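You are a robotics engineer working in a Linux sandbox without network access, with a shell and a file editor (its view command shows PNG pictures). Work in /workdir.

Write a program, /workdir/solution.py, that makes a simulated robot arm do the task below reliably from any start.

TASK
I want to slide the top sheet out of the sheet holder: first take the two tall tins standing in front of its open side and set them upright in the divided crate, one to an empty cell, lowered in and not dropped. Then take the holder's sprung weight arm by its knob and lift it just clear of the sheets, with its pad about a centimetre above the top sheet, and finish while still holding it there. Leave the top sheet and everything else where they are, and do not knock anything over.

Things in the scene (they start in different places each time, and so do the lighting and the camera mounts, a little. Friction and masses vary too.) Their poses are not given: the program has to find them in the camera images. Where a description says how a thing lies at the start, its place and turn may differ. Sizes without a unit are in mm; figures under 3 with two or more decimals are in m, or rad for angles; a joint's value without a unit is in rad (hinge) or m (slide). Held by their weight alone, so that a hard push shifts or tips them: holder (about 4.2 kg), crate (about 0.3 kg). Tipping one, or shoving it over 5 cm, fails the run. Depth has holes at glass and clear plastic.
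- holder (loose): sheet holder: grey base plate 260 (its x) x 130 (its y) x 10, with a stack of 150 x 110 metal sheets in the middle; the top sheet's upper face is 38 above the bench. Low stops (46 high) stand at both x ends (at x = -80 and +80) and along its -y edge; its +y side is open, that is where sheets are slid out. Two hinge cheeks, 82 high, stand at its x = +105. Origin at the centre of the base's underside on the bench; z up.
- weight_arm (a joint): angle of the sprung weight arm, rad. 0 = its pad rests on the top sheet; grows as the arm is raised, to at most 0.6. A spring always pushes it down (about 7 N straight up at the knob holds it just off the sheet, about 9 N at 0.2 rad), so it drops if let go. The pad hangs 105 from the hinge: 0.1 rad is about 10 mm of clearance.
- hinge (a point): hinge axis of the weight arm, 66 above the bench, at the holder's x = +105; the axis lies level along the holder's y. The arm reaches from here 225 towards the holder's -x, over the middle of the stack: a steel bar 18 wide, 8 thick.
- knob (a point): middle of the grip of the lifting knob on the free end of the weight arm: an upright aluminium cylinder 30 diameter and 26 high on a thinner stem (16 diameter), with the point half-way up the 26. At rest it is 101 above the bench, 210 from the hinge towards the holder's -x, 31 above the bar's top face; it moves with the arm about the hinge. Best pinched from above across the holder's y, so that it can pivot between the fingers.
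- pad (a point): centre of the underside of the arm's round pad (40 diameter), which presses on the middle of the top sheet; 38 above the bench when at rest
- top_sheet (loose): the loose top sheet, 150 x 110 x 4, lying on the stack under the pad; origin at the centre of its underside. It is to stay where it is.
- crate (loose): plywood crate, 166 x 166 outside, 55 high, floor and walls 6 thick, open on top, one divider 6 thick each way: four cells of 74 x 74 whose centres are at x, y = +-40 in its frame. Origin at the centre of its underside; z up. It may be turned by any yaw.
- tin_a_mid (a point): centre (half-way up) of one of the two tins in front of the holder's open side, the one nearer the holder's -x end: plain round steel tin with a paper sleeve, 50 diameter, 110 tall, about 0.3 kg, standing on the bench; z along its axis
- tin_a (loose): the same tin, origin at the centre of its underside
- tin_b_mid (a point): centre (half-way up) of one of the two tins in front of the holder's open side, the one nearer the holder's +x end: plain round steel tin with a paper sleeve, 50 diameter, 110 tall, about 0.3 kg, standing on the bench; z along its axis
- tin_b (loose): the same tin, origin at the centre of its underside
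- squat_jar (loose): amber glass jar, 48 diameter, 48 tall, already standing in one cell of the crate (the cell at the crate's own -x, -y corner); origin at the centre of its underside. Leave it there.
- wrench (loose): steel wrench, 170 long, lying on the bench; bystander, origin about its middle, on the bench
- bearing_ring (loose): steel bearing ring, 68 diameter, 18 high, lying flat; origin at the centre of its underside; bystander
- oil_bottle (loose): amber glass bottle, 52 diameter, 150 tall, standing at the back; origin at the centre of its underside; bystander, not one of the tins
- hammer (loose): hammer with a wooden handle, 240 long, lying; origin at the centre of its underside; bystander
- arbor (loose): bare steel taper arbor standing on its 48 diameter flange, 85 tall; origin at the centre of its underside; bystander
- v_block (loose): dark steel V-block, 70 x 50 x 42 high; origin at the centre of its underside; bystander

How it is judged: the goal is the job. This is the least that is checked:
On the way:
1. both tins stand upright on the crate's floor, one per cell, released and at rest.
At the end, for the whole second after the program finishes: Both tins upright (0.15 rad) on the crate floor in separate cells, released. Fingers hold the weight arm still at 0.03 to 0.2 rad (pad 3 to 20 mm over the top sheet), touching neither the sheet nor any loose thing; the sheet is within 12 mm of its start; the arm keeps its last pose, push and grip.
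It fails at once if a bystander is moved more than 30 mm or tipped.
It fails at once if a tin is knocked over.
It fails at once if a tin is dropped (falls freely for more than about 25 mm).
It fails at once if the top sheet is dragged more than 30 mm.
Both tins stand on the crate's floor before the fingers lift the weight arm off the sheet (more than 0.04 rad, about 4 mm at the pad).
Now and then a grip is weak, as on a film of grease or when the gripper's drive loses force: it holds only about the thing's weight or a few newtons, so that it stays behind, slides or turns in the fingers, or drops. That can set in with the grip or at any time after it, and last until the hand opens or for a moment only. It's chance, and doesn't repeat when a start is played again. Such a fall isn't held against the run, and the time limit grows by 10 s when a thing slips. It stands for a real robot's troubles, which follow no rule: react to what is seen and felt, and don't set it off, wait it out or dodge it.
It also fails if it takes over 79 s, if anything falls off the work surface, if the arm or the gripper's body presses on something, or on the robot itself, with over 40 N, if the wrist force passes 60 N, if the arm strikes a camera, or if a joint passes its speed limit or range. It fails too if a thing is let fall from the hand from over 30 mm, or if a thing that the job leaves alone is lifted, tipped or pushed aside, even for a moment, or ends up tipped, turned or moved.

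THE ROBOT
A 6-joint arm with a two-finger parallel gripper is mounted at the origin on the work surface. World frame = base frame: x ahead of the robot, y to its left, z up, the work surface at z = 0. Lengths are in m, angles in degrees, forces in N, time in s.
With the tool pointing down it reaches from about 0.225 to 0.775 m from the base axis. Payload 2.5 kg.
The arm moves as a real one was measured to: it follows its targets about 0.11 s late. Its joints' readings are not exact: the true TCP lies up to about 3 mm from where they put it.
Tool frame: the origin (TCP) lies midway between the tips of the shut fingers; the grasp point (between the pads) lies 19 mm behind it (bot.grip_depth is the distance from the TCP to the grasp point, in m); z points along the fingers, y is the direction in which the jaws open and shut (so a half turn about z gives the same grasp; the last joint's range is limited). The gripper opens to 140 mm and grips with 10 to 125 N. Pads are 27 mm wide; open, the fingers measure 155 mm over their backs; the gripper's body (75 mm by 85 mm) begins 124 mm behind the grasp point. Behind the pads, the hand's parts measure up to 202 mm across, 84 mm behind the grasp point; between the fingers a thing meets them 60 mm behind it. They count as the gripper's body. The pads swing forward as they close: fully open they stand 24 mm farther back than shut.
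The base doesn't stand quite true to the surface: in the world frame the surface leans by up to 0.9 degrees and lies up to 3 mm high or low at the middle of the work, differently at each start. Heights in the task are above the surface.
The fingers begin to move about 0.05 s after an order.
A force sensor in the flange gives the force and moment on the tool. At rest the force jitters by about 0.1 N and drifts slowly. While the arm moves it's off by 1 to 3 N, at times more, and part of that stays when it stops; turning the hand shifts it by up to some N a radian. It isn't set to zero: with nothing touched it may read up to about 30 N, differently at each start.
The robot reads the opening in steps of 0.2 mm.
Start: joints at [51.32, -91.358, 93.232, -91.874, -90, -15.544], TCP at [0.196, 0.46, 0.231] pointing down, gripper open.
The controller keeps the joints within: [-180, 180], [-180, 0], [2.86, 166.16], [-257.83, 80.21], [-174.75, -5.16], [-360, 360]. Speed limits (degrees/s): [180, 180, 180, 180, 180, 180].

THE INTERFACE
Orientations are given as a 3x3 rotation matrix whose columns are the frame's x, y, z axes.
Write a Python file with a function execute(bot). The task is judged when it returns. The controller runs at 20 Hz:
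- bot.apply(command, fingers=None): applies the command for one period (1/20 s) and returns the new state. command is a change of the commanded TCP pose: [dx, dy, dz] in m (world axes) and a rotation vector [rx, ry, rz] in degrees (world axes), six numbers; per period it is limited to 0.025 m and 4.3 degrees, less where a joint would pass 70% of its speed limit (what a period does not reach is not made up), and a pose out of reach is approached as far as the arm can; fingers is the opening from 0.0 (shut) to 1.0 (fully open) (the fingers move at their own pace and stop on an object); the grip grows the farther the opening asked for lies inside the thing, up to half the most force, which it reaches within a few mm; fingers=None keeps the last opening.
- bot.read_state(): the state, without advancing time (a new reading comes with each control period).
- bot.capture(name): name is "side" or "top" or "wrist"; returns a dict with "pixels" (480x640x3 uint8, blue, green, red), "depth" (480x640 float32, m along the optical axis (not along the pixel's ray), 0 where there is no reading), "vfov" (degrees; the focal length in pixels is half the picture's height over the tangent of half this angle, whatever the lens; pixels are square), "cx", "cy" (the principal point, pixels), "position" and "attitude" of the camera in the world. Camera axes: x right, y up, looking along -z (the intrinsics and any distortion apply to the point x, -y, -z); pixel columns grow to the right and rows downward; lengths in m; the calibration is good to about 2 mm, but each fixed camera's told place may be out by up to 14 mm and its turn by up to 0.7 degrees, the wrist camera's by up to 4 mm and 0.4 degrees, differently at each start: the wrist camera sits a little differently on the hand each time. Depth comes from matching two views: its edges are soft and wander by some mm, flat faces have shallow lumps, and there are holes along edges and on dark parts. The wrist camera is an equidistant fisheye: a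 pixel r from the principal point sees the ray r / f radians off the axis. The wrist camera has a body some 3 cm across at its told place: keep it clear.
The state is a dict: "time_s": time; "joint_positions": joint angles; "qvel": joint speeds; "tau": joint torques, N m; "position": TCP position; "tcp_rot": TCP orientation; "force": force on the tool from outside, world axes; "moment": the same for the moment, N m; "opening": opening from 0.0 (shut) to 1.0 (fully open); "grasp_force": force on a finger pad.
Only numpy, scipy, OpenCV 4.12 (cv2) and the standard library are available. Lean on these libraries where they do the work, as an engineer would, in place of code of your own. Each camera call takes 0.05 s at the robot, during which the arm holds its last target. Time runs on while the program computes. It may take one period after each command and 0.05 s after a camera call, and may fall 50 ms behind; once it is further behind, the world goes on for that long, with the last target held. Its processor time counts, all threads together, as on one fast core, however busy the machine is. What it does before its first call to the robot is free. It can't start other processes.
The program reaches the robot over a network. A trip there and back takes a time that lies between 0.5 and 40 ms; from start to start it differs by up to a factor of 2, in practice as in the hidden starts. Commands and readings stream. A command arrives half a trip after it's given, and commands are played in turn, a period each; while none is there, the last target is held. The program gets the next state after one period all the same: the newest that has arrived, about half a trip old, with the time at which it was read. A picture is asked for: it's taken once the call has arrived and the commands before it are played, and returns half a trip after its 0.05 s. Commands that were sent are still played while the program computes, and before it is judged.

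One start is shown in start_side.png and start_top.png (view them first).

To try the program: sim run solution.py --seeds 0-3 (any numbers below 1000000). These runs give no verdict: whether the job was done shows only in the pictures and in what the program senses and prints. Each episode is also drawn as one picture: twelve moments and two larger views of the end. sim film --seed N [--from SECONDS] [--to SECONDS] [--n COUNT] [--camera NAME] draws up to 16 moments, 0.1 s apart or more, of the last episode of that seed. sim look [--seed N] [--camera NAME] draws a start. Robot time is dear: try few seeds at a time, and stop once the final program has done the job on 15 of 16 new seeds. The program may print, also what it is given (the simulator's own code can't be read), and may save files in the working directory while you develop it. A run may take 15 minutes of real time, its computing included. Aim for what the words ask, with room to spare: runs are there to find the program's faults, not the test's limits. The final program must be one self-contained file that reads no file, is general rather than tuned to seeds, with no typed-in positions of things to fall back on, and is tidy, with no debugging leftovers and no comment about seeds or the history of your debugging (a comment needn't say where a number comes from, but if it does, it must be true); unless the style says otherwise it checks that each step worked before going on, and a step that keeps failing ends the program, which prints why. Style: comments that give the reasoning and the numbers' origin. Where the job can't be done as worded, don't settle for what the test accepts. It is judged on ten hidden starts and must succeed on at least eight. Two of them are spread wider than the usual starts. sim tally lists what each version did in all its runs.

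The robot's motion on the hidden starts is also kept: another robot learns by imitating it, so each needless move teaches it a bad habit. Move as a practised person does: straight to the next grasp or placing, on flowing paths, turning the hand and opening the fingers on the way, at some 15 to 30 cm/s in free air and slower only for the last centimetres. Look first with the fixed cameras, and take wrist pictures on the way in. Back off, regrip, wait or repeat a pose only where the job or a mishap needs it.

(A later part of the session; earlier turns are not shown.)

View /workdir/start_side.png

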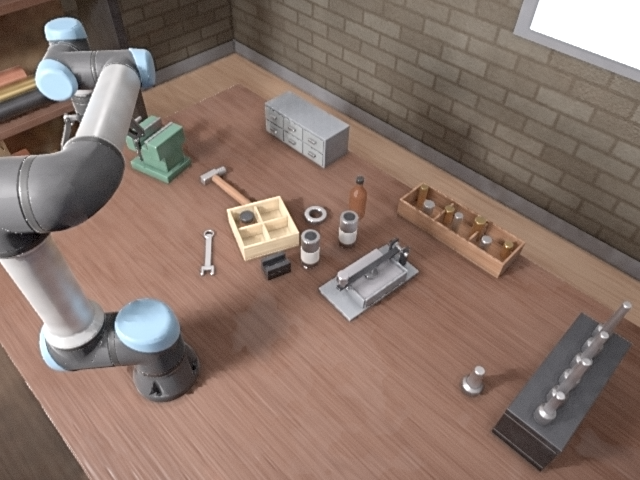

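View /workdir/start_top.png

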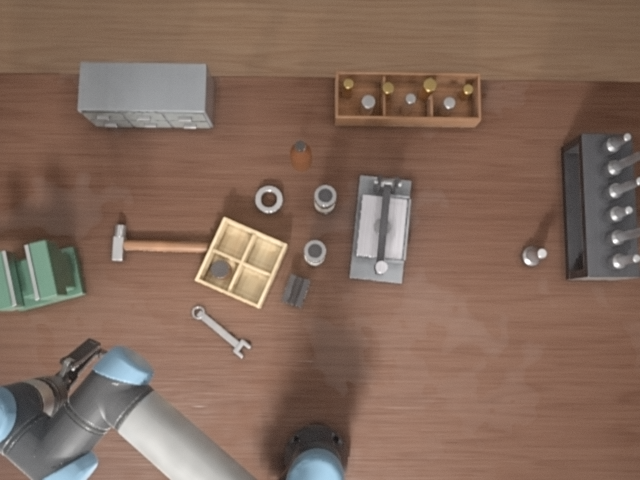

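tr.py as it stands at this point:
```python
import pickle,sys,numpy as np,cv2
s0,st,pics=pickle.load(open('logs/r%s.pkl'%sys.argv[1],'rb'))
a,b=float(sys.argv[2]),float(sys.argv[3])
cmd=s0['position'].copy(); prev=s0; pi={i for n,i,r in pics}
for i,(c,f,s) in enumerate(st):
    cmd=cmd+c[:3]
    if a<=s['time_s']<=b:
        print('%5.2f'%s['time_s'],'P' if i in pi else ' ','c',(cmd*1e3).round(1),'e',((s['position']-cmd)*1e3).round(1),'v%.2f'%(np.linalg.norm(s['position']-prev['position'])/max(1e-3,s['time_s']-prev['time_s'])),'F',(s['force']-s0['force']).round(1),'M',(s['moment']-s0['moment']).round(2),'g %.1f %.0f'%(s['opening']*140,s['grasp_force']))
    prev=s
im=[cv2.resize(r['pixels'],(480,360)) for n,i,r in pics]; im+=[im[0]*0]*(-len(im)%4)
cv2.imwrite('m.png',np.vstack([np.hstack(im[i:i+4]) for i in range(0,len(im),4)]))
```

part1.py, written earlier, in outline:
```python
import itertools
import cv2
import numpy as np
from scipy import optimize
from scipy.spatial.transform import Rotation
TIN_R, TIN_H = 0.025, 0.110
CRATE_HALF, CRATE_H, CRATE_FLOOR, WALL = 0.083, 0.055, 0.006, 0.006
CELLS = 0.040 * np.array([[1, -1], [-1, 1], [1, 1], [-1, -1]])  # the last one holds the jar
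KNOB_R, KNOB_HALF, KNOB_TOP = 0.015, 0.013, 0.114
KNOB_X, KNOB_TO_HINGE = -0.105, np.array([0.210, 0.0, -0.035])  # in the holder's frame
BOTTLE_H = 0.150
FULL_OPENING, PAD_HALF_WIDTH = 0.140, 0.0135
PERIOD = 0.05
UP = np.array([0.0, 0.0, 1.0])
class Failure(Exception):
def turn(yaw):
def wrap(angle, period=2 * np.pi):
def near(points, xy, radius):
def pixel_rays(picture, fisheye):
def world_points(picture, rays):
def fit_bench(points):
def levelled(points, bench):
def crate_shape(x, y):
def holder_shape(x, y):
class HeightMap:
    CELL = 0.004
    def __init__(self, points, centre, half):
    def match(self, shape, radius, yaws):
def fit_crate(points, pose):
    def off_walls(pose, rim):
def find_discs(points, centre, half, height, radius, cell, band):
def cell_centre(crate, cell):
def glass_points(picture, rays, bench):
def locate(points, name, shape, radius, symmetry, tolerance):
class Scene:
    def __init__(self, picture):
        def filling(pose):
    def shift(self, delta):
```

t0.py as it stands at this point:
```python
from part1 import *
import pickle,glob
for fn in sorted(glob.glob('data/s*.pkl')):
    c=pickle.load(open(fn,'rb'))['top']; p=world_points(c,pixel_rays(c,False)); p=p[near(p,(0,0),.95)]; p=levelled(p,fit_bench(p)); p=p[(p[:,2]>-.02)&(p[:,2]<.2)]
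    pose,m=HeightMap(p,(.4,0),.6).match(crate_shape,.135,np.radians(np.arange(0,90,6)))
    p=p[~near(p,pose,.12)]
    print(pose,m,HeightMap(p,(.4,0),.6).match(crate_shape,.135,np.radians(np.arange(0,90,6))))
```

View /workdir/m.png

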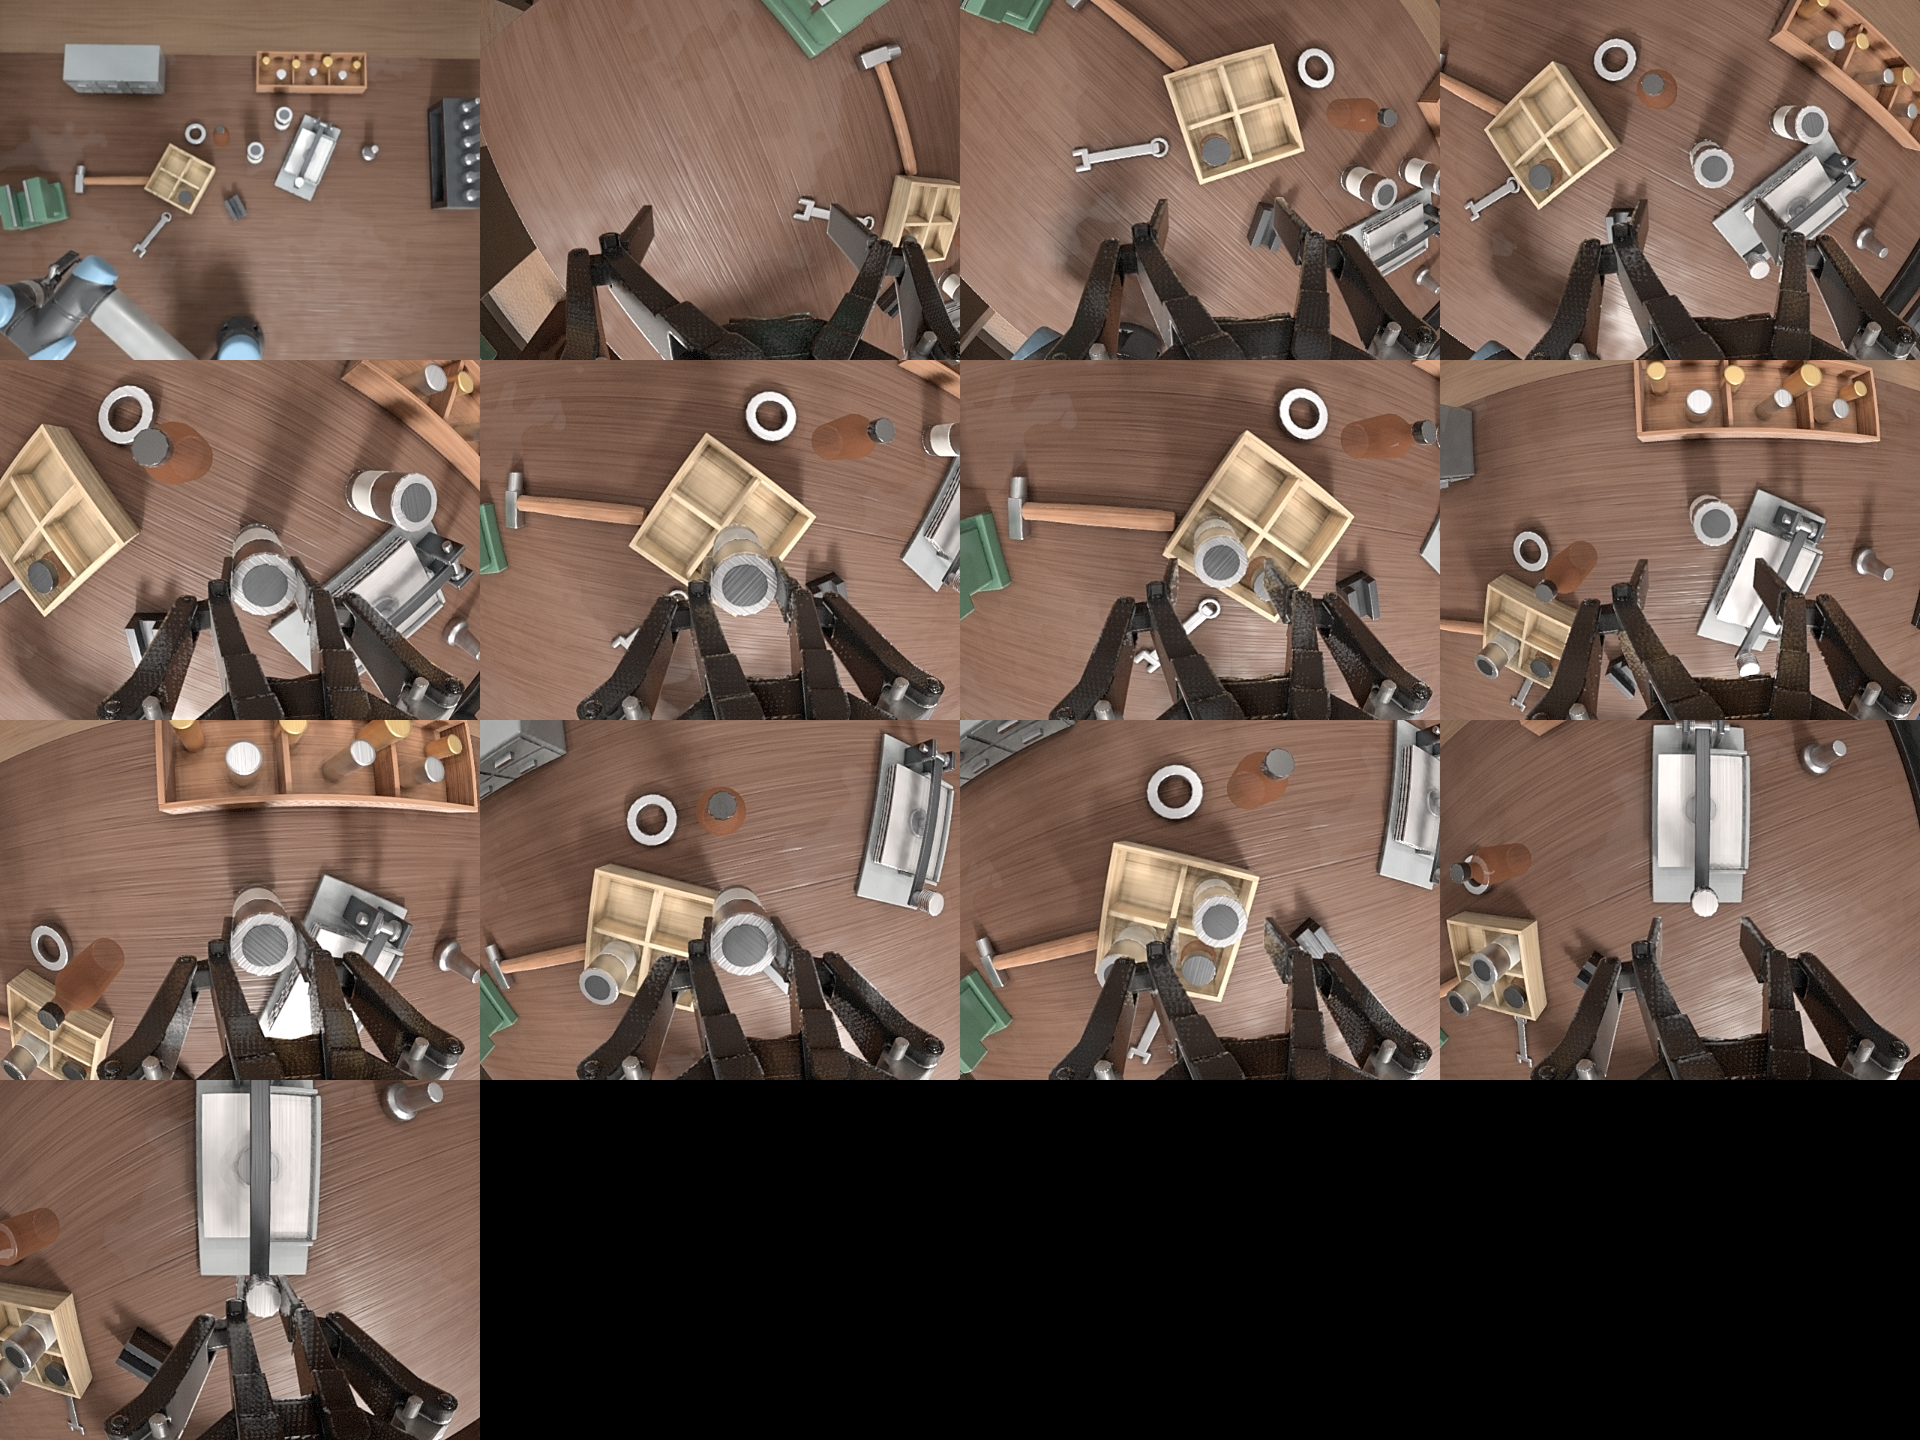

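```bash
cd /workdir; sim run dev.py --seeds 2-13 | grep -v -e drawn -e printed
```

```text
seed 2: ran (17.88 s, 0.39 s of it while the program computed)
  peaks (forces smoothed over 0.04 s; joint_speed as a share of its limit): {'wrist_N': 19.0, 'joint_speed': 0.33}
    2.25 crate [0.53   0.214  0.0458] [0.52   0.204  0.0458] 0.01175779 [0.5191 0.2055 0.0331] [-0.0024  0.0005  0.    ]
    2.85 tin [ 0.4996 -0.008 ] [ 0.4981 -0.0052  0.1111] yaw 0.6434
    4.01 grip 0.0478 62.5869
    4.36 held [ 0.0011  0.     -0.0427] 2 0.083 0.2943
    5.46 held [ 0.0012  0.     -0.0427] [0.5191 0.2055 0.0331] [0.5192 0.2056 0.0314]
    6.51 touch 0.0015 [-3.1801 -0.8435 12.5345]
    7.16 placed [0.4782 0.2433 0.1173] [0.4779 0.2443]
    8.42 tin [ 0.62   -0.0036] [0.6254 0.0019 0.1112] yaw 0.1198
    9.37 grip 0.0478 63.2715
    9.72 held [ 0.0006  0.     -0.0428] 2 0.083 0.1198
    10.53 held [ 0.0008  0.     -0.0427] [0.5192 0.2056 0.0314] [0.5195 0.2043 0.0323]
    11.62 touch 0.0012 [-2.7011  0.561  17.7648]
    12.28 placed [0.5606 0.1647 0.1173] [0.5608 0.1656]
    13.68 knob [ 0.4875 -0.1425] [ 0.485  -0.1386  0.1139] 0.0851 0.1061
    14.53 grip 0.0272 60.5524
    15.53 knob held [ 0.0004  0.     -0.031 ] [ 0.4911 -0.1404  0.1329]
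    /workdir/logs/r5241.pkl
seed 3: ran (7.47 s, 0.4 s of it while the program computed)
  peaks (forces smoothed over 0.04 s; joint_speed as a share of its limit): {'wrist_N': 18.46, 'joint_speed': 0.23}
    1.96 crate [0.51   0.298  5.6745] [0.512  0.308  5.6745] 0.00979266 [0.508  0.3086 5.7048] [0.0008 0.0003 0.    ]
    2.96 tin [ 0.4644 -0.0435] [ 0.4689 -0.0414  0.1111] yaw 0.8179
    4.11 grip 0.0476 63.021
    4.46 held [ 0.0005  0.     -0.0263] 2 0.0875 0.6434
    6.12 held [-0.0029  0.      0.1436] [0.508  0.3086 5.7048] [0.5097 0.3089 5.7035]
    Stopped: slip
    /workdir/logs/r5240.pkl
seed 4: ran (19.68 s, 0.39 s of it while the program computed)
  peaks (forces smoothed over 0.04 s; joint_speed as a share of its limit): {'wrist_N': 20.91, 'joint_speed': 0.26}
    2.3 crate [0.514  0.174  2.9256] [0.52   0.168  2.9256] 0.011535482 [0.5173 0.1698 2.9263] [0.0018 0.     0.    ]
    3.25 tin [ 0.4372 -0.1654] [ 0.4452 -0.165   0.1107] yaw 0.6434
    4.4 grip 0.048 61.8919
    4.75 held [ 0.0015  0.     -0.0417] 2 0.083 0.4689
    6.06 held [ 0.0014  0.     -0.0417] [0.5173 0.1698 2.9263] [0.5185 0.1681 2.9239]
    7.16 touch 0.0012 [-3.1847 -0.6065 20.1327]
    7.81 placed [0.4703 0.1371 0.1168] [0.4708 0.1377]
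    9.21 tin [ 0.5633 -0.1701] [ 0.5695 -0.172   0.1107] yaw 0.2943
    10.17 grip 0.048 63.4117
    10.52 held [ 0.0016  0.     -0.042 ] 2 0.083 0.2943
    11.77 held [ 0.0017  0.     -0.042 ] [0.5185 0.1681 2.9239] [0.5193 0.1674 2.9257]
    12.87 touch 0.0009 [-3.0732 -0.0939 17.2779]
    13.52 placed [0.5492 0.1195 0.1168] [0.5498 0.1197]
    15.43 knob [ 0.4222 -0.3269] [ 0.4294 -0.3289  0.1134] 0.1309 0.1431
    16.32 grip 0.0272 60.8821
    17.32 knob held [ 0.0003  0.     -0.0301] [ 0.4343 -0.3293  0.1325]
    /workdir/logs/r5242.pkl
seed 5: ran (19.71 s, 0.38 s of it while the program computed)
  peaks (forces smoothed over 0.04 s; joint_speed as a share of its limit): {'wrist_N': 18.06, 'joint_speed': 0.3}
    2.33 crate [0.522  0.166  4.3655] [0.52   0.164  4.3655] 0.011631646 [0.5186 0.1658 4.3719] [0.003 0.001 0.   ]
    3.28 tin [ 0.5655 -0.0989] [ 0.5682 -0.0965  0.1117] yaw 0.4689
    4.43 grip 0.048 62.8666
    4.78 held [ 0.0012  0.     -0.0439] 2 0.083 0.1198
    5.99 held [ 0.0013  0.     -0.0438] [0.5186 0.1658 4.3719] [0.5195 0.1654 4.377 ]
    7.09 touch 0.0009 [-3.6667 -0.9196 16.1617]
    7.74 placed [0.5703 0.1891 0.1179] [0.5704 0.19  ]
    9.24 tin [ 0.6827 -0.1416] [ 0.6897 -0.1411  0.1114] yaw 0.6434
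    10.25 grip 0.048 63.077
    10.6 held [ 0.0009  0.     -0.0436] 3 0.083 0.1198
    12.15 held [ 0.0006  0.     -0.0436] [0.5195 0.1654 4.377 ] [0.5189 0.165  4.375 ]
    13.25 touch 0.0009 [-2.4158 -0.8111 15.3899]
    13.9 placed [0.4684 0.1398 0.1177] [0.4679 0.1405]
    15.46 knob [ 0.4746 -0.221 ] [ 0.4806 -0.2175  0.1142] 5.8905 5.9027
    16.36 grip 0.0274 60.6052
    17.36 knob held [ 0.0006  0.     -0.0317] [ 0.4853 -0.2211  0.1334]
    /workdir/logs/r5244.pkl
seed 6: ran (19.46 s, 0.4 s of it while the program computed)
  peaks (forces smoothed over 0.04 s; joint_speed as a share of its limit): {'wrist_N': 18.48, 'joint_speed': 0.22}
    2.21 crate [0.502  0.23   5.8676] [0.504  0.232  5.8676] 0.0111708455 [0.5031 0.232  5.8708] [-0.0001  0.001   0.    ]
    3.17 tin [ 0.5517 -0.0621] [ 0.5528 -0.0603  0.1115] yaw 0.6434
    4.33 grip 0.0478 62.0577
    4.68 held [ 0.0014  0.     -0.0434] 2 0.0857 0.4689
    6.15 held [ 0.0014  0.     -0.0434] [0.5031 0.232  5.8708] [0.5039 0.232  5.8736]
    7.31 touch 0.0008 [-0.5255 -1.0946 11.9637]
    7.96 placed [0.4825 0.2833 0.1175] [0.4831 0.2846]
    9.43 tin [ 0.6515 -0.003 ] [ 6.513e-01 -6.000e-04  1.113e-01] yaw 0.2943
    10.38 grip 0.0476 63.062
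    10.73 held [ 0.0017  0.     -0.0431] 2 0.083 0.2943
    11.75 held [ 0.0017  0.     -0.0432] [0.5039 0.232  5.8736] [0.5035 0.2303 5.8692]
    12.91 touch 0.0005 [-3.3154 -0.4681 16.469 ]
    13.56 placed [0.5239 0.1766 0.1175] [0.5241 0.1776]
    15.18 knob [ 0.55   -0.2038] [ 0.5453 -0.1968  0.1142] 0.2389 0.2458
    16.08 grip 0.0271 61.1818
    17.08 knob held [ 0.0014  0.     -0.0313] [ 0.5513 -0.1963  0.1333]
    /workdir/logs/r7164.pkl
seed 7: ran (19.47 s, 0.34 s of it while the program computed)
  peaks (forces smoothed over 0.04 s; joint_speed as a share of its limit): {'wrist_N': 25.32, 'joint_speed': 0.26}
    2.3 crate [0.486  0.154  0.8934] [0.484  0.156  0.8934] 0.012501324 [0.4802 0.1542 0.8683] [-0.     -0.0008  0.    ]
    3.27 tin [ 0.435  -0.1697] [ 0.4392 -0.1688  0.1118] yaw 0.8179
    4.22 grip 0.048 61.689
    4.58 held [ 0.0023  0.     -0.0435] 2 0.083 0.6434
    5.93 held [ 0.0022  0.     -0.0435] [0.4802 0.1542 0.8683] [0.4814 0.1541 0.8678]
    7.04 touch 0.0013 [-3.8226 -0.0289 21.5058]
    7.69 placed [0.4254 0.1478 0.1179] [0.425  0.1495]
    9.05 tin [ 0.5794 -0.1213] [ 0.5867 -0.1231  0.1117] yaw 0.4689
    10.01 grip 0.0478 63.1526
    10.36 held [ 0.001   0.     -0.0436] 2 0.083 0.4689
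    11.57 held [ 0.0011  0.     -0.0429] [0.4814 0.1541 0.8678] [0.4816 0.1529 0.8742]
    12.53 touch 0.0041 [-4.6592 -0.7227 24.74  ]
    13.18 placed [0.5381 0.1562 0.1177] [0.5379 0.158 ]
    15.24 knob [ 0.4531 -0.3286] [ 0.4549 -0.3192  0.1143] 0.3076 0.2657
    16.11 grip 0.0272 60.9531
    17.11 knob held [ 0.0006  0.     -0.0317] [ 0.4597 -0.3185  0.1335]
    /workdir/logs/r7848.pkl
seed 8: ran (18.22 s, 0.38 s of it while the program computed)
  peaks (forces smoothed over 0.04 s; joint_speed as a share of its limit): {'wrist_N': 17.1, 'joint_speed': 0.27}
    2.08 crate [0.482  0.23   0.9163] [0.484  0.236  0.9163] 0.012082831 [0.4807 0.2344 0.9144] [-0.0005 -0.0012  0.    ]
    2.83 tin [ 0.4526 -0.0334] [ 0.4563 -0.0266  0.1111] yaw 0.8179
    3.99 grip 0.0478 62.3491
    4.34 held [ 0.0011  0.     -0.0426] 2 0.083 0.6434
    5.44 held [ 0.0015  0.     -0.0426] [0.4807 0.2344 0.9144] [0.4808 0.2344 0.9191]
    6.5 touch 0.0015 [-3.2832 -1.3638 14.0082]
    7.15 placed [0.4243 0.2264 0.1173] [0.4248 0.2269]
    8.3 tin [0.5741 0.0231] [0.5773 0.03   0.1112] yaw 0.6434
    9.25 grip 0.0478 63.2275
    9.6 held [ 0.0011  0.     -0.0427] 2 0.083 0.6434
    10.56 held [ 0.0011  0.     -0.0428] [0.4808 0.2344 0.9191] [0.4818 0.2339 0.9071]
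    11.61 touch 0.0014 [-0.3938  0.1108  4.2032]
    12.26 placed [0.5371 0.2398 0.1173] [0.5379 0.2408]
    13.97 knob [ 0.5108 -0.1691] [ 0.5083 -0.1626  0.114 ] 0.5236 0.5249
    14.87 grip 0.0271 60.8039
    15.87 knob held [ 0.0011  0.     -0.0309] [ 0.5131 -0.1589  0.133 ]
    /workdir/logs/r7924.pkl
seed 9: ran (6.94 s, 0.37 s of it while the program computed)
  peaks (forces smoothed over 0.04 s; joint_speed as a share of its limit): {'wrist_N': 16.77, 'joint_speed': 0.27}
    2.08 crate [0.498  0.23   3.9728] [0.484  0.22   3.9728] 0.0108319 [0.4823 0.2194 3.9782] [0.0011 0.0015 0.    ]
    2.92 tin [ 0.4452 -0.0638] [ 0.4496 -0.0628  0.1106] yaw 0.6434
    4.03 grip 0.0476 61.9474
    4.38 held [ 0.0002  0.     -0.0257] 2 0.083 0.4689
    5.58 held [0.0092 0.     0.1112] [0.4823 0.2194 3.9782] [0.4833 0.2188 3.9688]
    Stopped: slip
    /workdir/logs/r8422.pkl
seed 10: ran (12.27 s, 0.39 s of it while the program computed)
  peaks (forces smoothed over 0.04 s; joint_speed as a share of its limit): {'wrist_N': 14.18, 'joint_speed': 0.32}
    2.25 crate [0.522  0.198  4.3655] [0.528  0.192  4.3655] 0.011449549 [0.526  0.1915 4.3947] [-0.0018 -0.0027  0.    ]
    3.0 tin [ 0.5315 -0.0385] [ 0.535  -0.0359  0.111 ] yaw 0.6434
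    4.11 grip 0.048 61.5051
    4.46 held [ 0.0014  0.     -0.0423] 2 0.083 0.2943
    5.56 held [ 0.0011  0.     -0.0423] [0.526  0.1915 4.3947] [0.5277 0.1898 4.3799]
    6.67 touch 0.0009 [-2.3158 -1.8908 13.4255]
    7.32 placed [0.5783 0.2136 0.1171] [0.5786 0.2145]
    8.42 tin [ 0.6679 -0.0101] [ 0.6756 -0.0063  0.1108] yaw 0.1198
    9.42 grip 0.0478 62.978
    9.77 held [ 0.0012  0.     -0.0262] 2 0.083 0.1198
    10.93 held [0.0137 0.     0.1446] [0.5277 0.1898 4.3799] [0.5278 0.1905 4.387 ]
    Stopped: slip
    /workdir/logs/r9987.pkl
seed 11: ran (17.83 s, 0.39 s of it while the program computed)
  peaks (forces smoothed over 0.04 s; joint_speed as a share of its limit): {'wrist_N': 22.67, 'joint_speed': 0.38}
    2.15 crate [0.43   0.15   3.8583] [0.448  0.144  3.8583] 0.011705762 [0.4499 0.1469 3.9045] [-0.0022  0.0014  0.    ]
    2.95 tin [ 0.5654 -0.0091] [ 0.5646 -0.006   0.1109] yaw 0.4689
    4.11 grip 0.0478 62.5928
    4.46 held [ 0.0012  0.     -0.0421] 2 0.083 0.1198
    5.21 held [ 0.0014  0.     -0.0421] [0.4499 0.1469 3.9045] [0.4493 0.1456 3.9048]
    6.26 touch 0.0018 [-5.2631  0.2008 18.0899]
    6.91 placed [0.5045 0.1442 0.117 ] [0.5058 0.1443]
    8.22 tin [ 0.6989 -0.0619] [ 0.6946 -0.0606  0.1109] yaw -0.0547
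    9.22 grip 0.0478 63.287
    9.57 held [ 0.0014  0.     -0.0424] 2 0.083 0.2943
    10.82 held [ 0.0014  0.     -0.0424] [0.4493 0.1456 3.9048] [0.4485 0.145  3.9075]
    11.93 touch 0.001 [-4.9675  2.4859 20.4733]
    12.57 placed [0.4464 0.0878 0.117 ] [0.4474 0.0884]
    13.57 knob [ 0.493  -0.1301] [ 0.4912 -0.127   0.1137] 5.9134 5.9414
    14.48 grip 0.0272 60.583
    15.48 knob held [ 0.0004  0.     -0.0304] [ 0.497  -0.1302  0.1324]
    /workdir/logs/r10518.pkl
seed 12: ran (1.75 s, 0.34 s of it while the program computed)
  peaks (forces smoothed over 0.04 s; joint_speed as a share of its limit): {'wrist_N': 0.02, 'joint_speed': 0.0}
    Stopped: the top camera does not show two tins in front of the holder
    /workdir/logs/r11175.pkl
seed 13: ran (13.62 s, 0.4 s of it while the program computed)
  peaks (forces smoothed over 0.04 s; joint_speed as a share of its limit): {'wrist_N': 20.32, 'joint_speed': 0.31}
    2.26 crate [ 0.542   0.242  -0.0229] [ 0.524   0.228  -0.0229] 0.010467295 [ 0.5211  0.2275 -0.0068] [0.0013 0.002  0.    ]
    3.21 tin [ 0.5967 -0.0273] [ 0.6051 -0.0266  0.1104] yaw 0.4689
    4.36 grip 0.0475 63.2318
    4.71 held [ 0.0015  0.     -0.0407] 2 0.083 0.1198
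    6.07 held [ 0.0013  0.     -0.0407] [ 0.5211  0.2275 -0.0068] [ 0.5216  0.227  -0.0022]
    7.12 touch 0.0019 [-3.5567 -1.0342 19.3962]
    7.77 placed [0.4813 0.267  0.1164] [0.4817 0.2671]
    9.47 tin [ 0.695  -0.0762] [ 0.7017 -0.0728  0.1103] yaw 0.8179
    10.47 grip 0.0475 63.9617
    10.82 held [ 0.0001  0.     -0.0242] 3 0.083 0.2943
    12.28 held [0.0003 0.     0.1499] [ 0.5216  0.227  -0.0022] [ 0.5219  0.2253 -0.0071]
    Stopped: slip
    /workdir/logs/r11561.pkl
12 run
```

```bash
cd /workdir; python3 tr.py 5240 4.0 5.3; python3 tr.py 8422 3.9 5.2; python3 tr.py 9987 9.3 10.4;python3 tr.py 11561 10.3 11.4; python3 tr.py 7848 11.3 12.7
cat > t0.py <<'E'
from part1 import *
import pickle,viz
s0,st,pics=pickle.load(open('logs/r11175.pkl','rb')); c=pics[0][2]
P,ok=viz.cloud(c); sl=np.s_[110:350,150:470]
cv2.imwrite('m.png',np.hstack([cv2.resize(a[sl],(960,720),interpolation=cv2.INTER_NEAREST) for a in (c['pixels'],viz.col(P[...,2],ok))]))
E
python3 t0.py; ls pics
```

View /workdir/m.png

```text
 4.01   c [468.9 -41.4  69.1] e [-0.1  0.1  0.8] v0.03 F [ 0.2 -0.1  0.4] M [-0.43 -0.51  0.01] g 53.1 2
 4.06   c [468.9 -41.4  69.1] e [ 0.6 -0.2  1.1] v0.02 F [-1.8  0.2 16.2] M [ 0.59  0.96 -0.01] g 47.6 63
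 4.11   c [468.9 -41.4  69.1] e [ 0.7 -0.2  1.1] v0.00 F [-4.2  0.8 18.1] M [ 0.58  1.4  -0.02] g 47.6 63
 4.16   c [468.9 -41.4  70.1] e [ 0.6 -0.2  0.2] v0.00 F [-3.7  0.3 16.1] M [ 0.49  1.23 -0.02] g 47.6 63
 4.21   c [468.9 -41.4  72.6] e [ 0.5 -0.2 -2.3] v0.00 F [ 1.4 -1.8  0.3] M [-0.34 -0.47  0.  ] g 47.6 62
 4.26   c [468.9 -41.4  76.7] e [-0.   0.  -5.8] v0.02 F [-0.  -0.5 -5.1] M [0.05 0.1  0.01] g 47.6 61
 4.31   c [468.9 -41.4  81.2] e [-0.3  0.1 -8.1] v0.04 F [ 0.  -1.2 -3. ] M [-0.01  0.02 -0.  ] g 49.3 15
 4.36   c [468.9 -41.4  86. ] e [-0.3  0.1 -9.2] v0.07 F [-0.1 -1.6 -1.7] M [ 0.1   0.13 -0.01] g 49.6 8
 4.41   c [468.9 -41.4  92.2] e [ -0.2   0.1 -11.3] v0.09 F [-0.3 -0.4 -2.2] M [ 0.11  0.13 -0.  ] g 49.6 7
 4.46   c [468.9 -41.4 100.3] e [ -0.2   0.1 -14.2] v0.10 F [-1.1 -0.9 -1.9] M [ 0.09  0.14 -0.01] g 49.6 6
 4.57 P c [468.9 -41.4 110. ] e [  0.2  -0.  -12.4] v0.11 F [-0.1 -0.1 -1.8] M [ 0.1   0.1  -0.01] g 49.6 4
 4.62   c [468.9 -41.2 121.3] e [ -0.2  -0.  -18.5] v0.10 F [-0.  -0.  -3.5] M [0.12 0.15 0.  ] g 49.3 5
 4.67   c [469.  -39.7 131.3] e [ -0.4  -1.5 -20.6] v0.16 F [ 0.5 -1.3 -2.1] M [-0.09  0.01 -0.  ] g 42.3 0
 4.72   c [469.2 -36.6 139.6] e [ -0.3  -4.1 -19.3] v0.19 F [ 0.1 -0.8 -0.8] M [-0.11  0.01  0.  ] g 40.0 0
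 4.77   c [469.5 -32.  146. ] e [ -0.2  -7.  -16.4] v0.19 F [-0.6 -1.4 -0.3] M [-0.13  0.01  0.  ] g 40.0 0
 4.82   c [469.9 -26.  150.9] e [ -0.3 -10.  -13.1] v0.17 F [-0.3 -0.8  0.1] M [-0.13  0.01  0.01] g 40.0 0
 4.87   c [470.4 -18.3 154.4] e [ -0.5 -13.3 -10. ] v0.16 F [ 0.2 -1.1 -0.4] M [-0.14  0.01 -0.  ] g 40.0 0
 4.92   c [471.1  -8.6 156.4] e [ -0.8 -17.   -6.9] v0.16 F [ 0.  -2.4 -0.7] M [-0.17  0.02  0.  ] g 40.0 0
 4.97   c [471.9   2.9 156.7] e [ -1.  -20.9  -3.7] v0.17 F [-0.3 -1.8 -0.7] M [-0.17  0.02 -0.  ] g 40.0 0
 5.02   c [472.8  16.  156.8] e [ -1.2 -24.4  -1.6] v0.20 F [ 0.9 -2.3 -0.5] M [-0.17  0.02 -0.01] g 40.0 0
 5.07   c [473.7  29.4 156.8] e [ -1.4 -26.6  -0.6] v0.23 F [ 1.7 -2.6  0.1] M [-0.11 -0.01 -0.  ] g 40.0 0
 5.12   c [474.6  42.8 156.9] e [ -1.5 -27.6  -0.3] v0.25 F [ 1.  -1.9 -0.8] M [-0.06  0.   -0.  ] g 40.0 0
 5.17   c [475.5  56.2 156.9] e [ -1.5 -27.9  -0.2] v0.26 F [ 0.8 -1.1 -1.6] M [-0.04 -0.01 -0.01] g 40.0 0
 5.22   c [476.4  69.5 156.9] e [ -1.6 -28.1  -0.1] v0.27 F [ 0.2 -2.  -1.2] M [-0.03  0.01 -0.  ] g 40.0 0
 5.27   c [477.3  82.9 157. ] e [ -1.6 -28.1  -0.1] v0.27 F [ 0.8 -1.3 -1.7] M [-0.02  0.02  0.  ] g 40.0 0
 3.93   c [449.6 -62.8  72.5] e [-0.1  0.1  0.8] v0.03 F [-1.  -2.1 -1. ] M [-0.06 -0.02  0.1 ] g 53.1 0
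 3.98   c [449.6 -62.8  72.5] e [ 0.4 -0.2  0.9] v0.01 F [-3.6 -1.1 14.7] M [0.7  1.28 0.11] g 47.6 62
 4.03   c [449.6 -62.8  72.5] e [ 0.5 -0.2  0.9] v0.00 F [-4.9 -0.4 16.9] M [0.73 1.57 0.11] g 47.6 62
 4.08   c [449.6 -62.8  73.4] e [ 0.5 -0.2 -0. ] v0.00 F [-3.8 -0.3 14.9] M [0.63 1.33 0.1 ] g 47.6 62
 4.13   c [449.6 -62.8  76. ] e [ 0.3 -0.1 -2.4] v0.00 F [ 0.5 -2.5 -2.5] M [-0.24 -0.33  0.08] g 47.6 62
 4.18   c [449.6 -62.8  80.1] e [-0.2  0.1 -5.9] v0.02 F [-1.8 -1.3 -4.6] M [-0.05  0.02  0.09] g 47.6 62
 4.23   c [449.6 -62.8  84.5] e [-0.3  0.2 -8. ] v0.05 F [-1.1 -2.  -2.7] M [-0.05 -0.01  0.1 ] g 49.1 18
 4.28   c [449.6 -62.8  89.2] e [-0.2  0.1 -9.2] v0.07 F [-1.8 -1.6 -1.9] M [-0.02 -0.    0.1 ] g 49.3 13
 4.33   c [449.6 -62.8  95.4] e [ -0.2   0.1 -11.2] v0.08 F [-1.9 -1.4 -2. ] M [0.02 0.02 0.09] g 49.3 12
 4.38   c [449.6 -62.8 103.3] e [ -0.2   0.1 -14. ] v0.10 F [-1.5 -1.2 -2.4] M [-0.    0.01  0.09] g 49.3 10
 4.48 P c [449.6 -62.8 113. ] e [  0.2  -0.  -12.7] v0.11 F [-1.5 -1.2 -2.1] M [ 0.01 -0.01  0.09] g 49.3 7
 4.53   c [449.6 -62.3 123.8] e [ -0.1  -0.4 -18.3] v0.11 F [-1.1 -2.4 -2.8] M [-0.17 -0.09  0.1 ] g 49.0 9
 4.58   c [449.4 -60.2 133.3] e [  0.   -2.3 -19.8] v0.16 F [-2.1 -2.3 -1.4] M [-0.15 -0.02  0.11] g 42.2 0
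 4.63   c [449.1 -56.6 140.8] e [  0.5  -5.  -18. ] v0.19 F [-1.1 -2.9 -0.5] M [-0.16 -0.04  0.09] g 40.0 0
 4.68   c [448.7 -51.7 146.6] e [  0.9  -7.9 -15. ] v0.18 F [-0.8 -3.2  0.3] M [-0.17 -0.04  0.1 ] g 40.0 0
 4.73   c [448.1 -45.2 150.9] e [  1.2 -10.9 -11.9] v0.16 F [-1.2 -3.7 -0. ] M [-0.19 -0.04  0.1 ] g 40.0 0
 4.78   c [447.4 -36.9 153.9] e [  1.5 -14.3  -8.9] v0.15 F [-1.8 -2.7  0.2] M [-0.19 -0.04  0.08] g 40.0 0
 4.83   c [446.5 -26.7 155.2] e [  1.9 -18.   -5.7] v0.16 F [-0.6 -3.2  0.2] M [-0.21 -0.03  0.1 ] g 40.0 0
 4.88   c [445.5 -14.7 155.2] e [  2.2 -21.8  -2.7] v0.18 F [-1.1 -3.   1.2] M [-0.2  -0.01  0.1 ] g 40.0 0
 4.93   c [444.4  -1.5 155.2] e [  2.5 -25.   -1. ] v0.20 F [-1.9 -3.1 -0.1] M [-0.19 -0.04  0.11] g 40.0 0
 4.98   c [443.3  11.8 155.1] e [  2.6 -26.7  -0.3] v0.23 F [-1.  -3.5 -0.3] M [-0.14 -0.02  0.11] g 40.0 0
 5.03   c [442.1  25.1 155. ] e [  2.7 -27.4   0. ] v0.25 F [-0.8 -3.1 -1.2] M [-0.09 -0.03  0.1 ] g 40.0 0
 5.08   c [441.   38.4 154.9] e [  2.7 -27.7   0.1] v0.26 F [-1.1 -1.7 -0.3] M [-0.09 -0.02  0.1 ] g 40.0 0
 5.13   c [439.9  51.6 154.8] e [  2.8 -27.8   0.2] v0.26 F [-1.9 -2.7 -0.3] M [-0.07 -0.03  0.11] g 40.0 0
 5.18   c [438.7  64.9 154.8] e [  2.7 -27.8   0.2] v0.27 F [-1.9 -2.2 -0.4] M [-0.06 -0.02  0.11] g 40.0 0
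 9.32   c [675.6  -6.3  67.8] e [-0.2  0.   0.7] v0.03 F [ 1.8  1.6 -1.6] M [ 0.01  0.35 -0.58] g 53.1 0
 9.37   c [675.6  -6.3  67.8] e [ 0.3 -0.2  0.8] v0.01 F [3.4 1.2 7.9] M [-0.13  0.03 -0.59] g 48.0 63
 9.42   c [675.6  -6.3  67.8] e [ 0.4 -0.2  0.8] v0.00 F [1.7 1.6 6.5] M [-0.02  0.56 -0.57] g 47.8 63
 9.47   c [675.6  -6.3  68.7] e [ 0.4 -0.2 -0.1] v0.00 F [1.5 1.6 5.3] M [-0.05  0.53 -0.58] g 47.8 63
 9.52   c [675.6  -6.3  71.2] e [ 0.2 -0.1 -2.4] v0.00 F [ 2.7  1.4 -1.7] M [-0.16  0.1  -0.59] g 47.8 62
 9.57   c [675.6  -6.3  75.2] e [-0.2  0.  -5.9] v0.02 F [ 1.6  1.9 -5. ] M [ 0.03  0.4  -0.58] g 47.8 62
 9.62   c [675.6  -6.3  79.6] e [-0.4  0.1 -8.2] v0.04 F [ 1.3  2.  -4.6] M [-0.08  0.37 -0.6 ] g 48.6 39
 9.67   c [675.6  -6.3  84.3] e [-0.4  0.1 -9.4] v0.07 F [ 1.6  2.4 -2.4] M [-0.02  0.37 -0.59] g 49.0 27
 9.72   c [675.6  -6.3  90.3] e [ -0.3   0.  -11.2] v0.08 F [ 1.7  2.1 -2.1] M [-0.02  0.37 -0.59] g 49.0 24
 9.77   c [675.6  -6.3  98.1] e [ -0.3   0.  -14. ] v0.10 F [ 1.6 -2.5 -2.4] M [-0.84  0.32 -0.59] g 49.0 20
 9.88 P c [675.6  -6.3 107.6] e [  0.2  -0.  -12. ] v0.11 F [ 1.   1.8 -1.4] M [-0.1   0.31 -0.6 ] g 48.8 15
 9.93   c [675.3  -6.  118.4] e [  0.   -0.2 -18. ] v0.09 F [ 1.2  1.8 -4.3] M [-0.07  0.35 -0.59] g 48.1 23
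 9.97   c [673.8  -4.7 127.9] e [  1.3  -1.4 -20.1] v0.15 F [ 2.1  1.5 -3.1] M [-0.1   0.32 -0.58] g 47.3 25
10.03   c [671.2  -2.4 135.6] e [  3.5  -3.2 -18.5] v0.19 F [ 1.7  1.9 -1.1] M [-0.06  0.27 -0.6 ] g 40.5 0
10.07   c [667.5   0.7 141.5] e [  5.9  -5.  -15.4] v0.18 F [1.6 1.2 0.3] M [-0.08  0.27 -0.6 ] g 40.0 0
10.12   c [662.7   4.9 146.1] e [  8.2  -7.  -12.3] v0.17 F [2.2 2.  0.6] M [-0.07  0.28 -0.59] g 40.0 0
10.18   c [656.6  10.1 149.3] e [10.8 -9.2 -9.3] v0.16 F [2.5 1.4 0.7] M [-0.09  0.28 -0.58] g 40.0 0
10.22   c [649.   16.6 151. ] e [ 13.5 -11.6  -6.2] v0.16 F [2.5 1.  1. ] M [-0.09  0.27 -0.57] g 40.0 0
10.28   c [640.1  24.4 151.3] e [ 16.4 -14.1  -3.2] v0.17 F [2.2 1.5 1.9] M [-0.13  0.27 -0.6 ] g 40.0 0
10.32   c [630.1  32.9 151.4] e [ 18.9 -16.2  -1.5] v0.20 F [2.6 1.3 0.5] M [-0.11  0.28 -0.58] g 40.0 0
10.38   c [620.1  41.6 151.6] e [ 20.3 -17.3  -0.7] v0.23 F [3.3 1.2 0. ] M [-0.07  0.32 -0.58] g 40.0 0
10.32   c [701.7 -72.8  72.3] e [-0.1  0.   2. ] v0.05 F [ 0.9  2.4 -0.9] M [ 0.03  0.05 -0.18] g 65.7 0
10.37   c [701.7 -72.8  72.3] e [-0.2  0.   0.7] v0.03 F [1.  1.9 0. ] M [ 0.01  0.07 -0.18] g 53.1 0
10.42   c [701.7 -72.8  72.3] e [ 0.3 -0.   0.9] v0.01 F [1.  1.9 9.2] M [ 0.15 -0.17 -0.19] g 47.5 64
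10.47   c [701.7 -72.8  72.3] e [0.4 0.  0.8] v0.00 F [-0.3  2.5  8.1] M [ 0.44  0.54 -0.19] g 47.5 64
10.52   c [701.7 -72.8  73.3] e [ 0.4  0.  -0.1] v0.00 F [0.2 2.3 7.6] M [ 0.4   0.45 -0.18] g 47.5 64
10.57   c [701.7 -72.8  75.8] e [ 0.2  0.  -2.5] v0.00 F [ 1.4  1.8 -0.3] M [-0.03 -0.28 -0.18] g 47.5 63
10.62   c [701.7 -72.8  79.9] e [-0.2  0.1 -6. ] v0.01 F [ 0.8  1.1 -5. ] M [-0.04  0.02 -0.17] g 47.5 63
10.67   c [701.7 -72.8  84.4] e [-0.5  0.1 -8.5] v0.04 F [ 1.2  1.5 -3.4] M [ 0.05  0.08 -0.16] g 48.8 27
10.72   c [701.7 -72.8  89.1] e [-0.3  0.1 -9.5] v0.07 F [ 1.9  2.1 -1.8] M [ 0.08  0.02 -0.17] g 49.3 11
10.77   c [701.7 -72.8  95.4] e [ -0.2   0.  -11.4] v0.09 F [ 1.7  2.1 -2.6] M [ 0.03  0.02 -0.17] g 49.3 10
10.82   c [701.7 -72.8 103.4] e [ -0.2   0.  -14.3] v0.10 F [ 1.5  2.3 -1.5] M [-0.06 -0.03 -0.17] g 49.3 9
10.93 P c [701.7 -72.8 113.1] e [  0.2  -0.  -12.2] v0.11 F [ 0.8  2.3 -0.4] M [ 0.14  0.13 -0.17] g 49.3 6
10.97   c [701.3 -72.6 124.1] e [  0.3  -0.2 -18.3] v0.10 F [ 1.5  1.5 -2.5] M [-0.12 -0.1  -0.17] g 49.0 7
11.03   c [699.3 -71.5 133.5] e [  1.9  -1.2 -20. ] v0.15 F [ 1.3  2.4 -1.5] M [ 0.   -0.01 -0.17] g 41.0 0
11.07   c [696.2 -69.6 141. ] e [  4.4  -2.6 -18.2] v0.19 F [1.1 1.9 0.1] M [-0.01 -0.04 -0.17] g 40.0 0
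11.12   c [691.8 -67.  146.8] e [  7.1  -4.2 -15. ] v0.18 F [1.5 1.3 0.7] M [-0.03 -0.05 -0.19] g 40.0 0
11.18   c [686.  -63.7 151.1] e [  9.8  -5.7 -11.9] v0.17 F [2.6 0.4 0.7] M [-0.03 -0.04 -0.16] g 40.0 0
11.22   c [678.7 -59.4 154. ] e [12.8 -7.5 -8.8] v0.16 F [2.8 1.6 0.8] M [-0.03 -0.07 -0.16] g 40.0 0
11.28   c [669.7 -54.1 155.3] e [16.1 -9.4 -5.6] v0.16 F [2.4 1.7 1.3] M [-0.02 -0.07 -0.19] g 40.0 0
11.32   c [659.1 -48.  155.4] e [ 19.4 -11.4  -2.6] v0.18 F [2.7 0.8 1.2] M [-0.04 -0.07 -0.15] g 40.0 0
11.38   c [647.6 -41.2 155.4] e [ 22.2 -12.9  -1. ] v0.21 F [2.6 0.3 0.7] M [-0.03 -0.04 -0.18] g 40.0 0
11.32   c [557.3  45.9 152.9] e [  5.3 -29.9  -0.4] v0.27 F [ 0.7 -3.3 -2.5] M [-0.06 -0.02 -0.1 ] g 47.8 62
11.37   c [555.   59.2 152.9] e [  5.3 -30.   -0.4] v0.27 F [-0.  -2.3 -3.2] M [-0.07 -0.02 -0.1 ] g 47.8 62
11.42   c [552.7  72.5 153. ] e [  5.3 -30.   -0.4] v0.27 F [-0.2 -2.7 -2.6] M [-0.07 -0.01 -0.09] g 47.8 62
11.47   c [550.4  85.7 153.1] e [  5.4 -30.   -0.3] v0.27 F [ 1.  -3.5 -2.7] M [-0.34 -0.12 -0.1 ] g 47.8 62
11.52   c [548.1  99.  153.1] e [  5.3 -30.   -0.4] v0.27 F [ 0.1 -2.7 -3.1] M [-0.07 -0.03 -0.09] g 47.8 62
11.57   c [545.8 112.2 153.2] e [  5.3 -29.9  -0.4] v0.27 F [ 0.  -3.5 -2.9] M [-0.08 -0.01 -0.1 ] g 49.0 26
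11.68 P c [543.7 123.8 153.3] e [  3.  -16.7  -0.3] v0.22 F [-0.2 -1.9 -2. ] M [ 0.08  0.02 -0.08] g 47.5 68
11.73   c [541.8 133.4 152.1] e [  3.7 -19.9   0.8] v0.13 F [ 0.6 -4.7 -2.2] M [-0.33 -0.06 -0.09] g 47.5 68
11.78   c [540.2 141.2 149.4] e [  3.8 -19.3   3.3] v0.17 F [ 0.3 -3.4 -3.2] M [-0.1  -0.04 -0.09] g 47.5 68
11.83   c [538.9 147.2 145.1] e [  3.5 -16.7   6.4] v0.18 F [ 0.3 -2.5 -2.8] M [ 0.04  0.01 -0.09] g 47.5 68
11.88   c [538.  151.9 139.3] e [  2.8 -13.5   9.8] v0.17 F [-0.6 -0.8 -1.9] M [ 0.1   0.01 -0.09] g 47.5 68
11.93   c [537.4 155.2 131.5] e [  2.2 -10.5  13.6] v0.15 F [ 0.3 -1.5 -1. ] M [ 0.1   0.03 -0.08] g 47.5 68
11.98   c [537.  157.1 121.9] e [ 1.6 -7.3 17.7] v0.15 F [ 0.8 -1.6 -1.5] M [ 0.09  0.02 -0.1 ] g 47.5 68
12.03   c [537.  157.5 113.1] e [ 1.  -3.9 19.2] v0.16 F [-0.  -1.2 -2.1] M [ 0.12 -0.01 -0.1 ] g 47.5 68
12.08   c [537.  157.5 106.1] e [ 0.4 -1.7 17.9] v0.17 F [ 0.6 -2.  -2.6] M [ 0.08 -0.02 -0.1 ] g 47.5 68
12.13   c [537.  157.5 100.7] e [ 0.  -0.6 14.9] v0.17 F [ 0.3 -1.2 -2.6] M [ 0.04 -0.02 -0.09] g 47.5 68
12.18   c [537.  157.5  96.3] e [-0.2 -0.2 12.2] v0.14 F [ 0.3 -2.6 -3.3] M [-0.03 -0.   -0.09] g 47.5 68
12.23   c [537.  157.5  91.8] e [-0.3 -0.1 10.8] v0.12 F [ 1.1 -2.2 -3. ] M [-0.05 -0.03 -0.1 ] g 47.5 68
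12.28   c [537.  157.5  87.3] e [-0.2 -0.  10.2] v0.10 F [ 0.9 -2.  -2.8] M [-0.04 -0.04 -0.09] g 47.5 68
12.33   c [537.  157.5  83.7] e [-0.2 -0.   9.1] v0.09 F [ 0.5 -1.9 -2.4] M [-0.04 -0.03 -0.09] g 47.5 68
12.38   c [537.  157.5  81.8] e [-0.2 -0.   6.7] v0.09 F [-0.5 -2.3 -2.8] M [-0.06 -0.02 -0.08] g 47.5 68
12.43   c [537.  157.5  81. ] e [-0.3 -0.   4. ] v0.07 F [-0.4 -2.3 -3.1] M [-0.05 -0.01 -0.09] g 47.5 68
12.48   c [537.  157.5  80.2] e [-0.4 -0.   2.5] v0.05 F [-0.2 -2.4 -3.2] M [-0.07 -0.   -0.08] g 47.5 68
12.53   c [537.  157.5  79.4] e [0.1 0.  2.5] v0.02 F [-5.1 -3.  21.9] M [ 0.03  2.12 -0.01] g 47.5 70
12.58   c [537.  157.5  79.4] e [0.7 0.1 2.4] v0.01 F [-7.1 -3.5 29.2] M [0.02 2.72 0.01] g 47.5 71
12.63   c [537.  157.5  79.4] e [0.5 0.  1.5] v0.02 F [ 0.6 -1.5 -0.3] M [-0.02 -0.   -0.09] g 55.4 0
12.68   c [537.  157.5  79.4] e [0.  0.  0.5] v0.02 F [ 0.9 -1.3  0.1] M [-0.03 -0.01 -0.09] g 67.7 0
film_12_0.png
film_12_1.png
film_24_10.png
film_24_11.png
film_24_13.png
film_24_2.png
film_24_3.png
film_24_4.png
film_24_5.png
film_24_6.png
film_24_7.png
film_24_8.png
film_24_9.png
look_1.png
look_2.png
look_3.png
look_4.png
look_5.png
look_6.png
look_7.png
```

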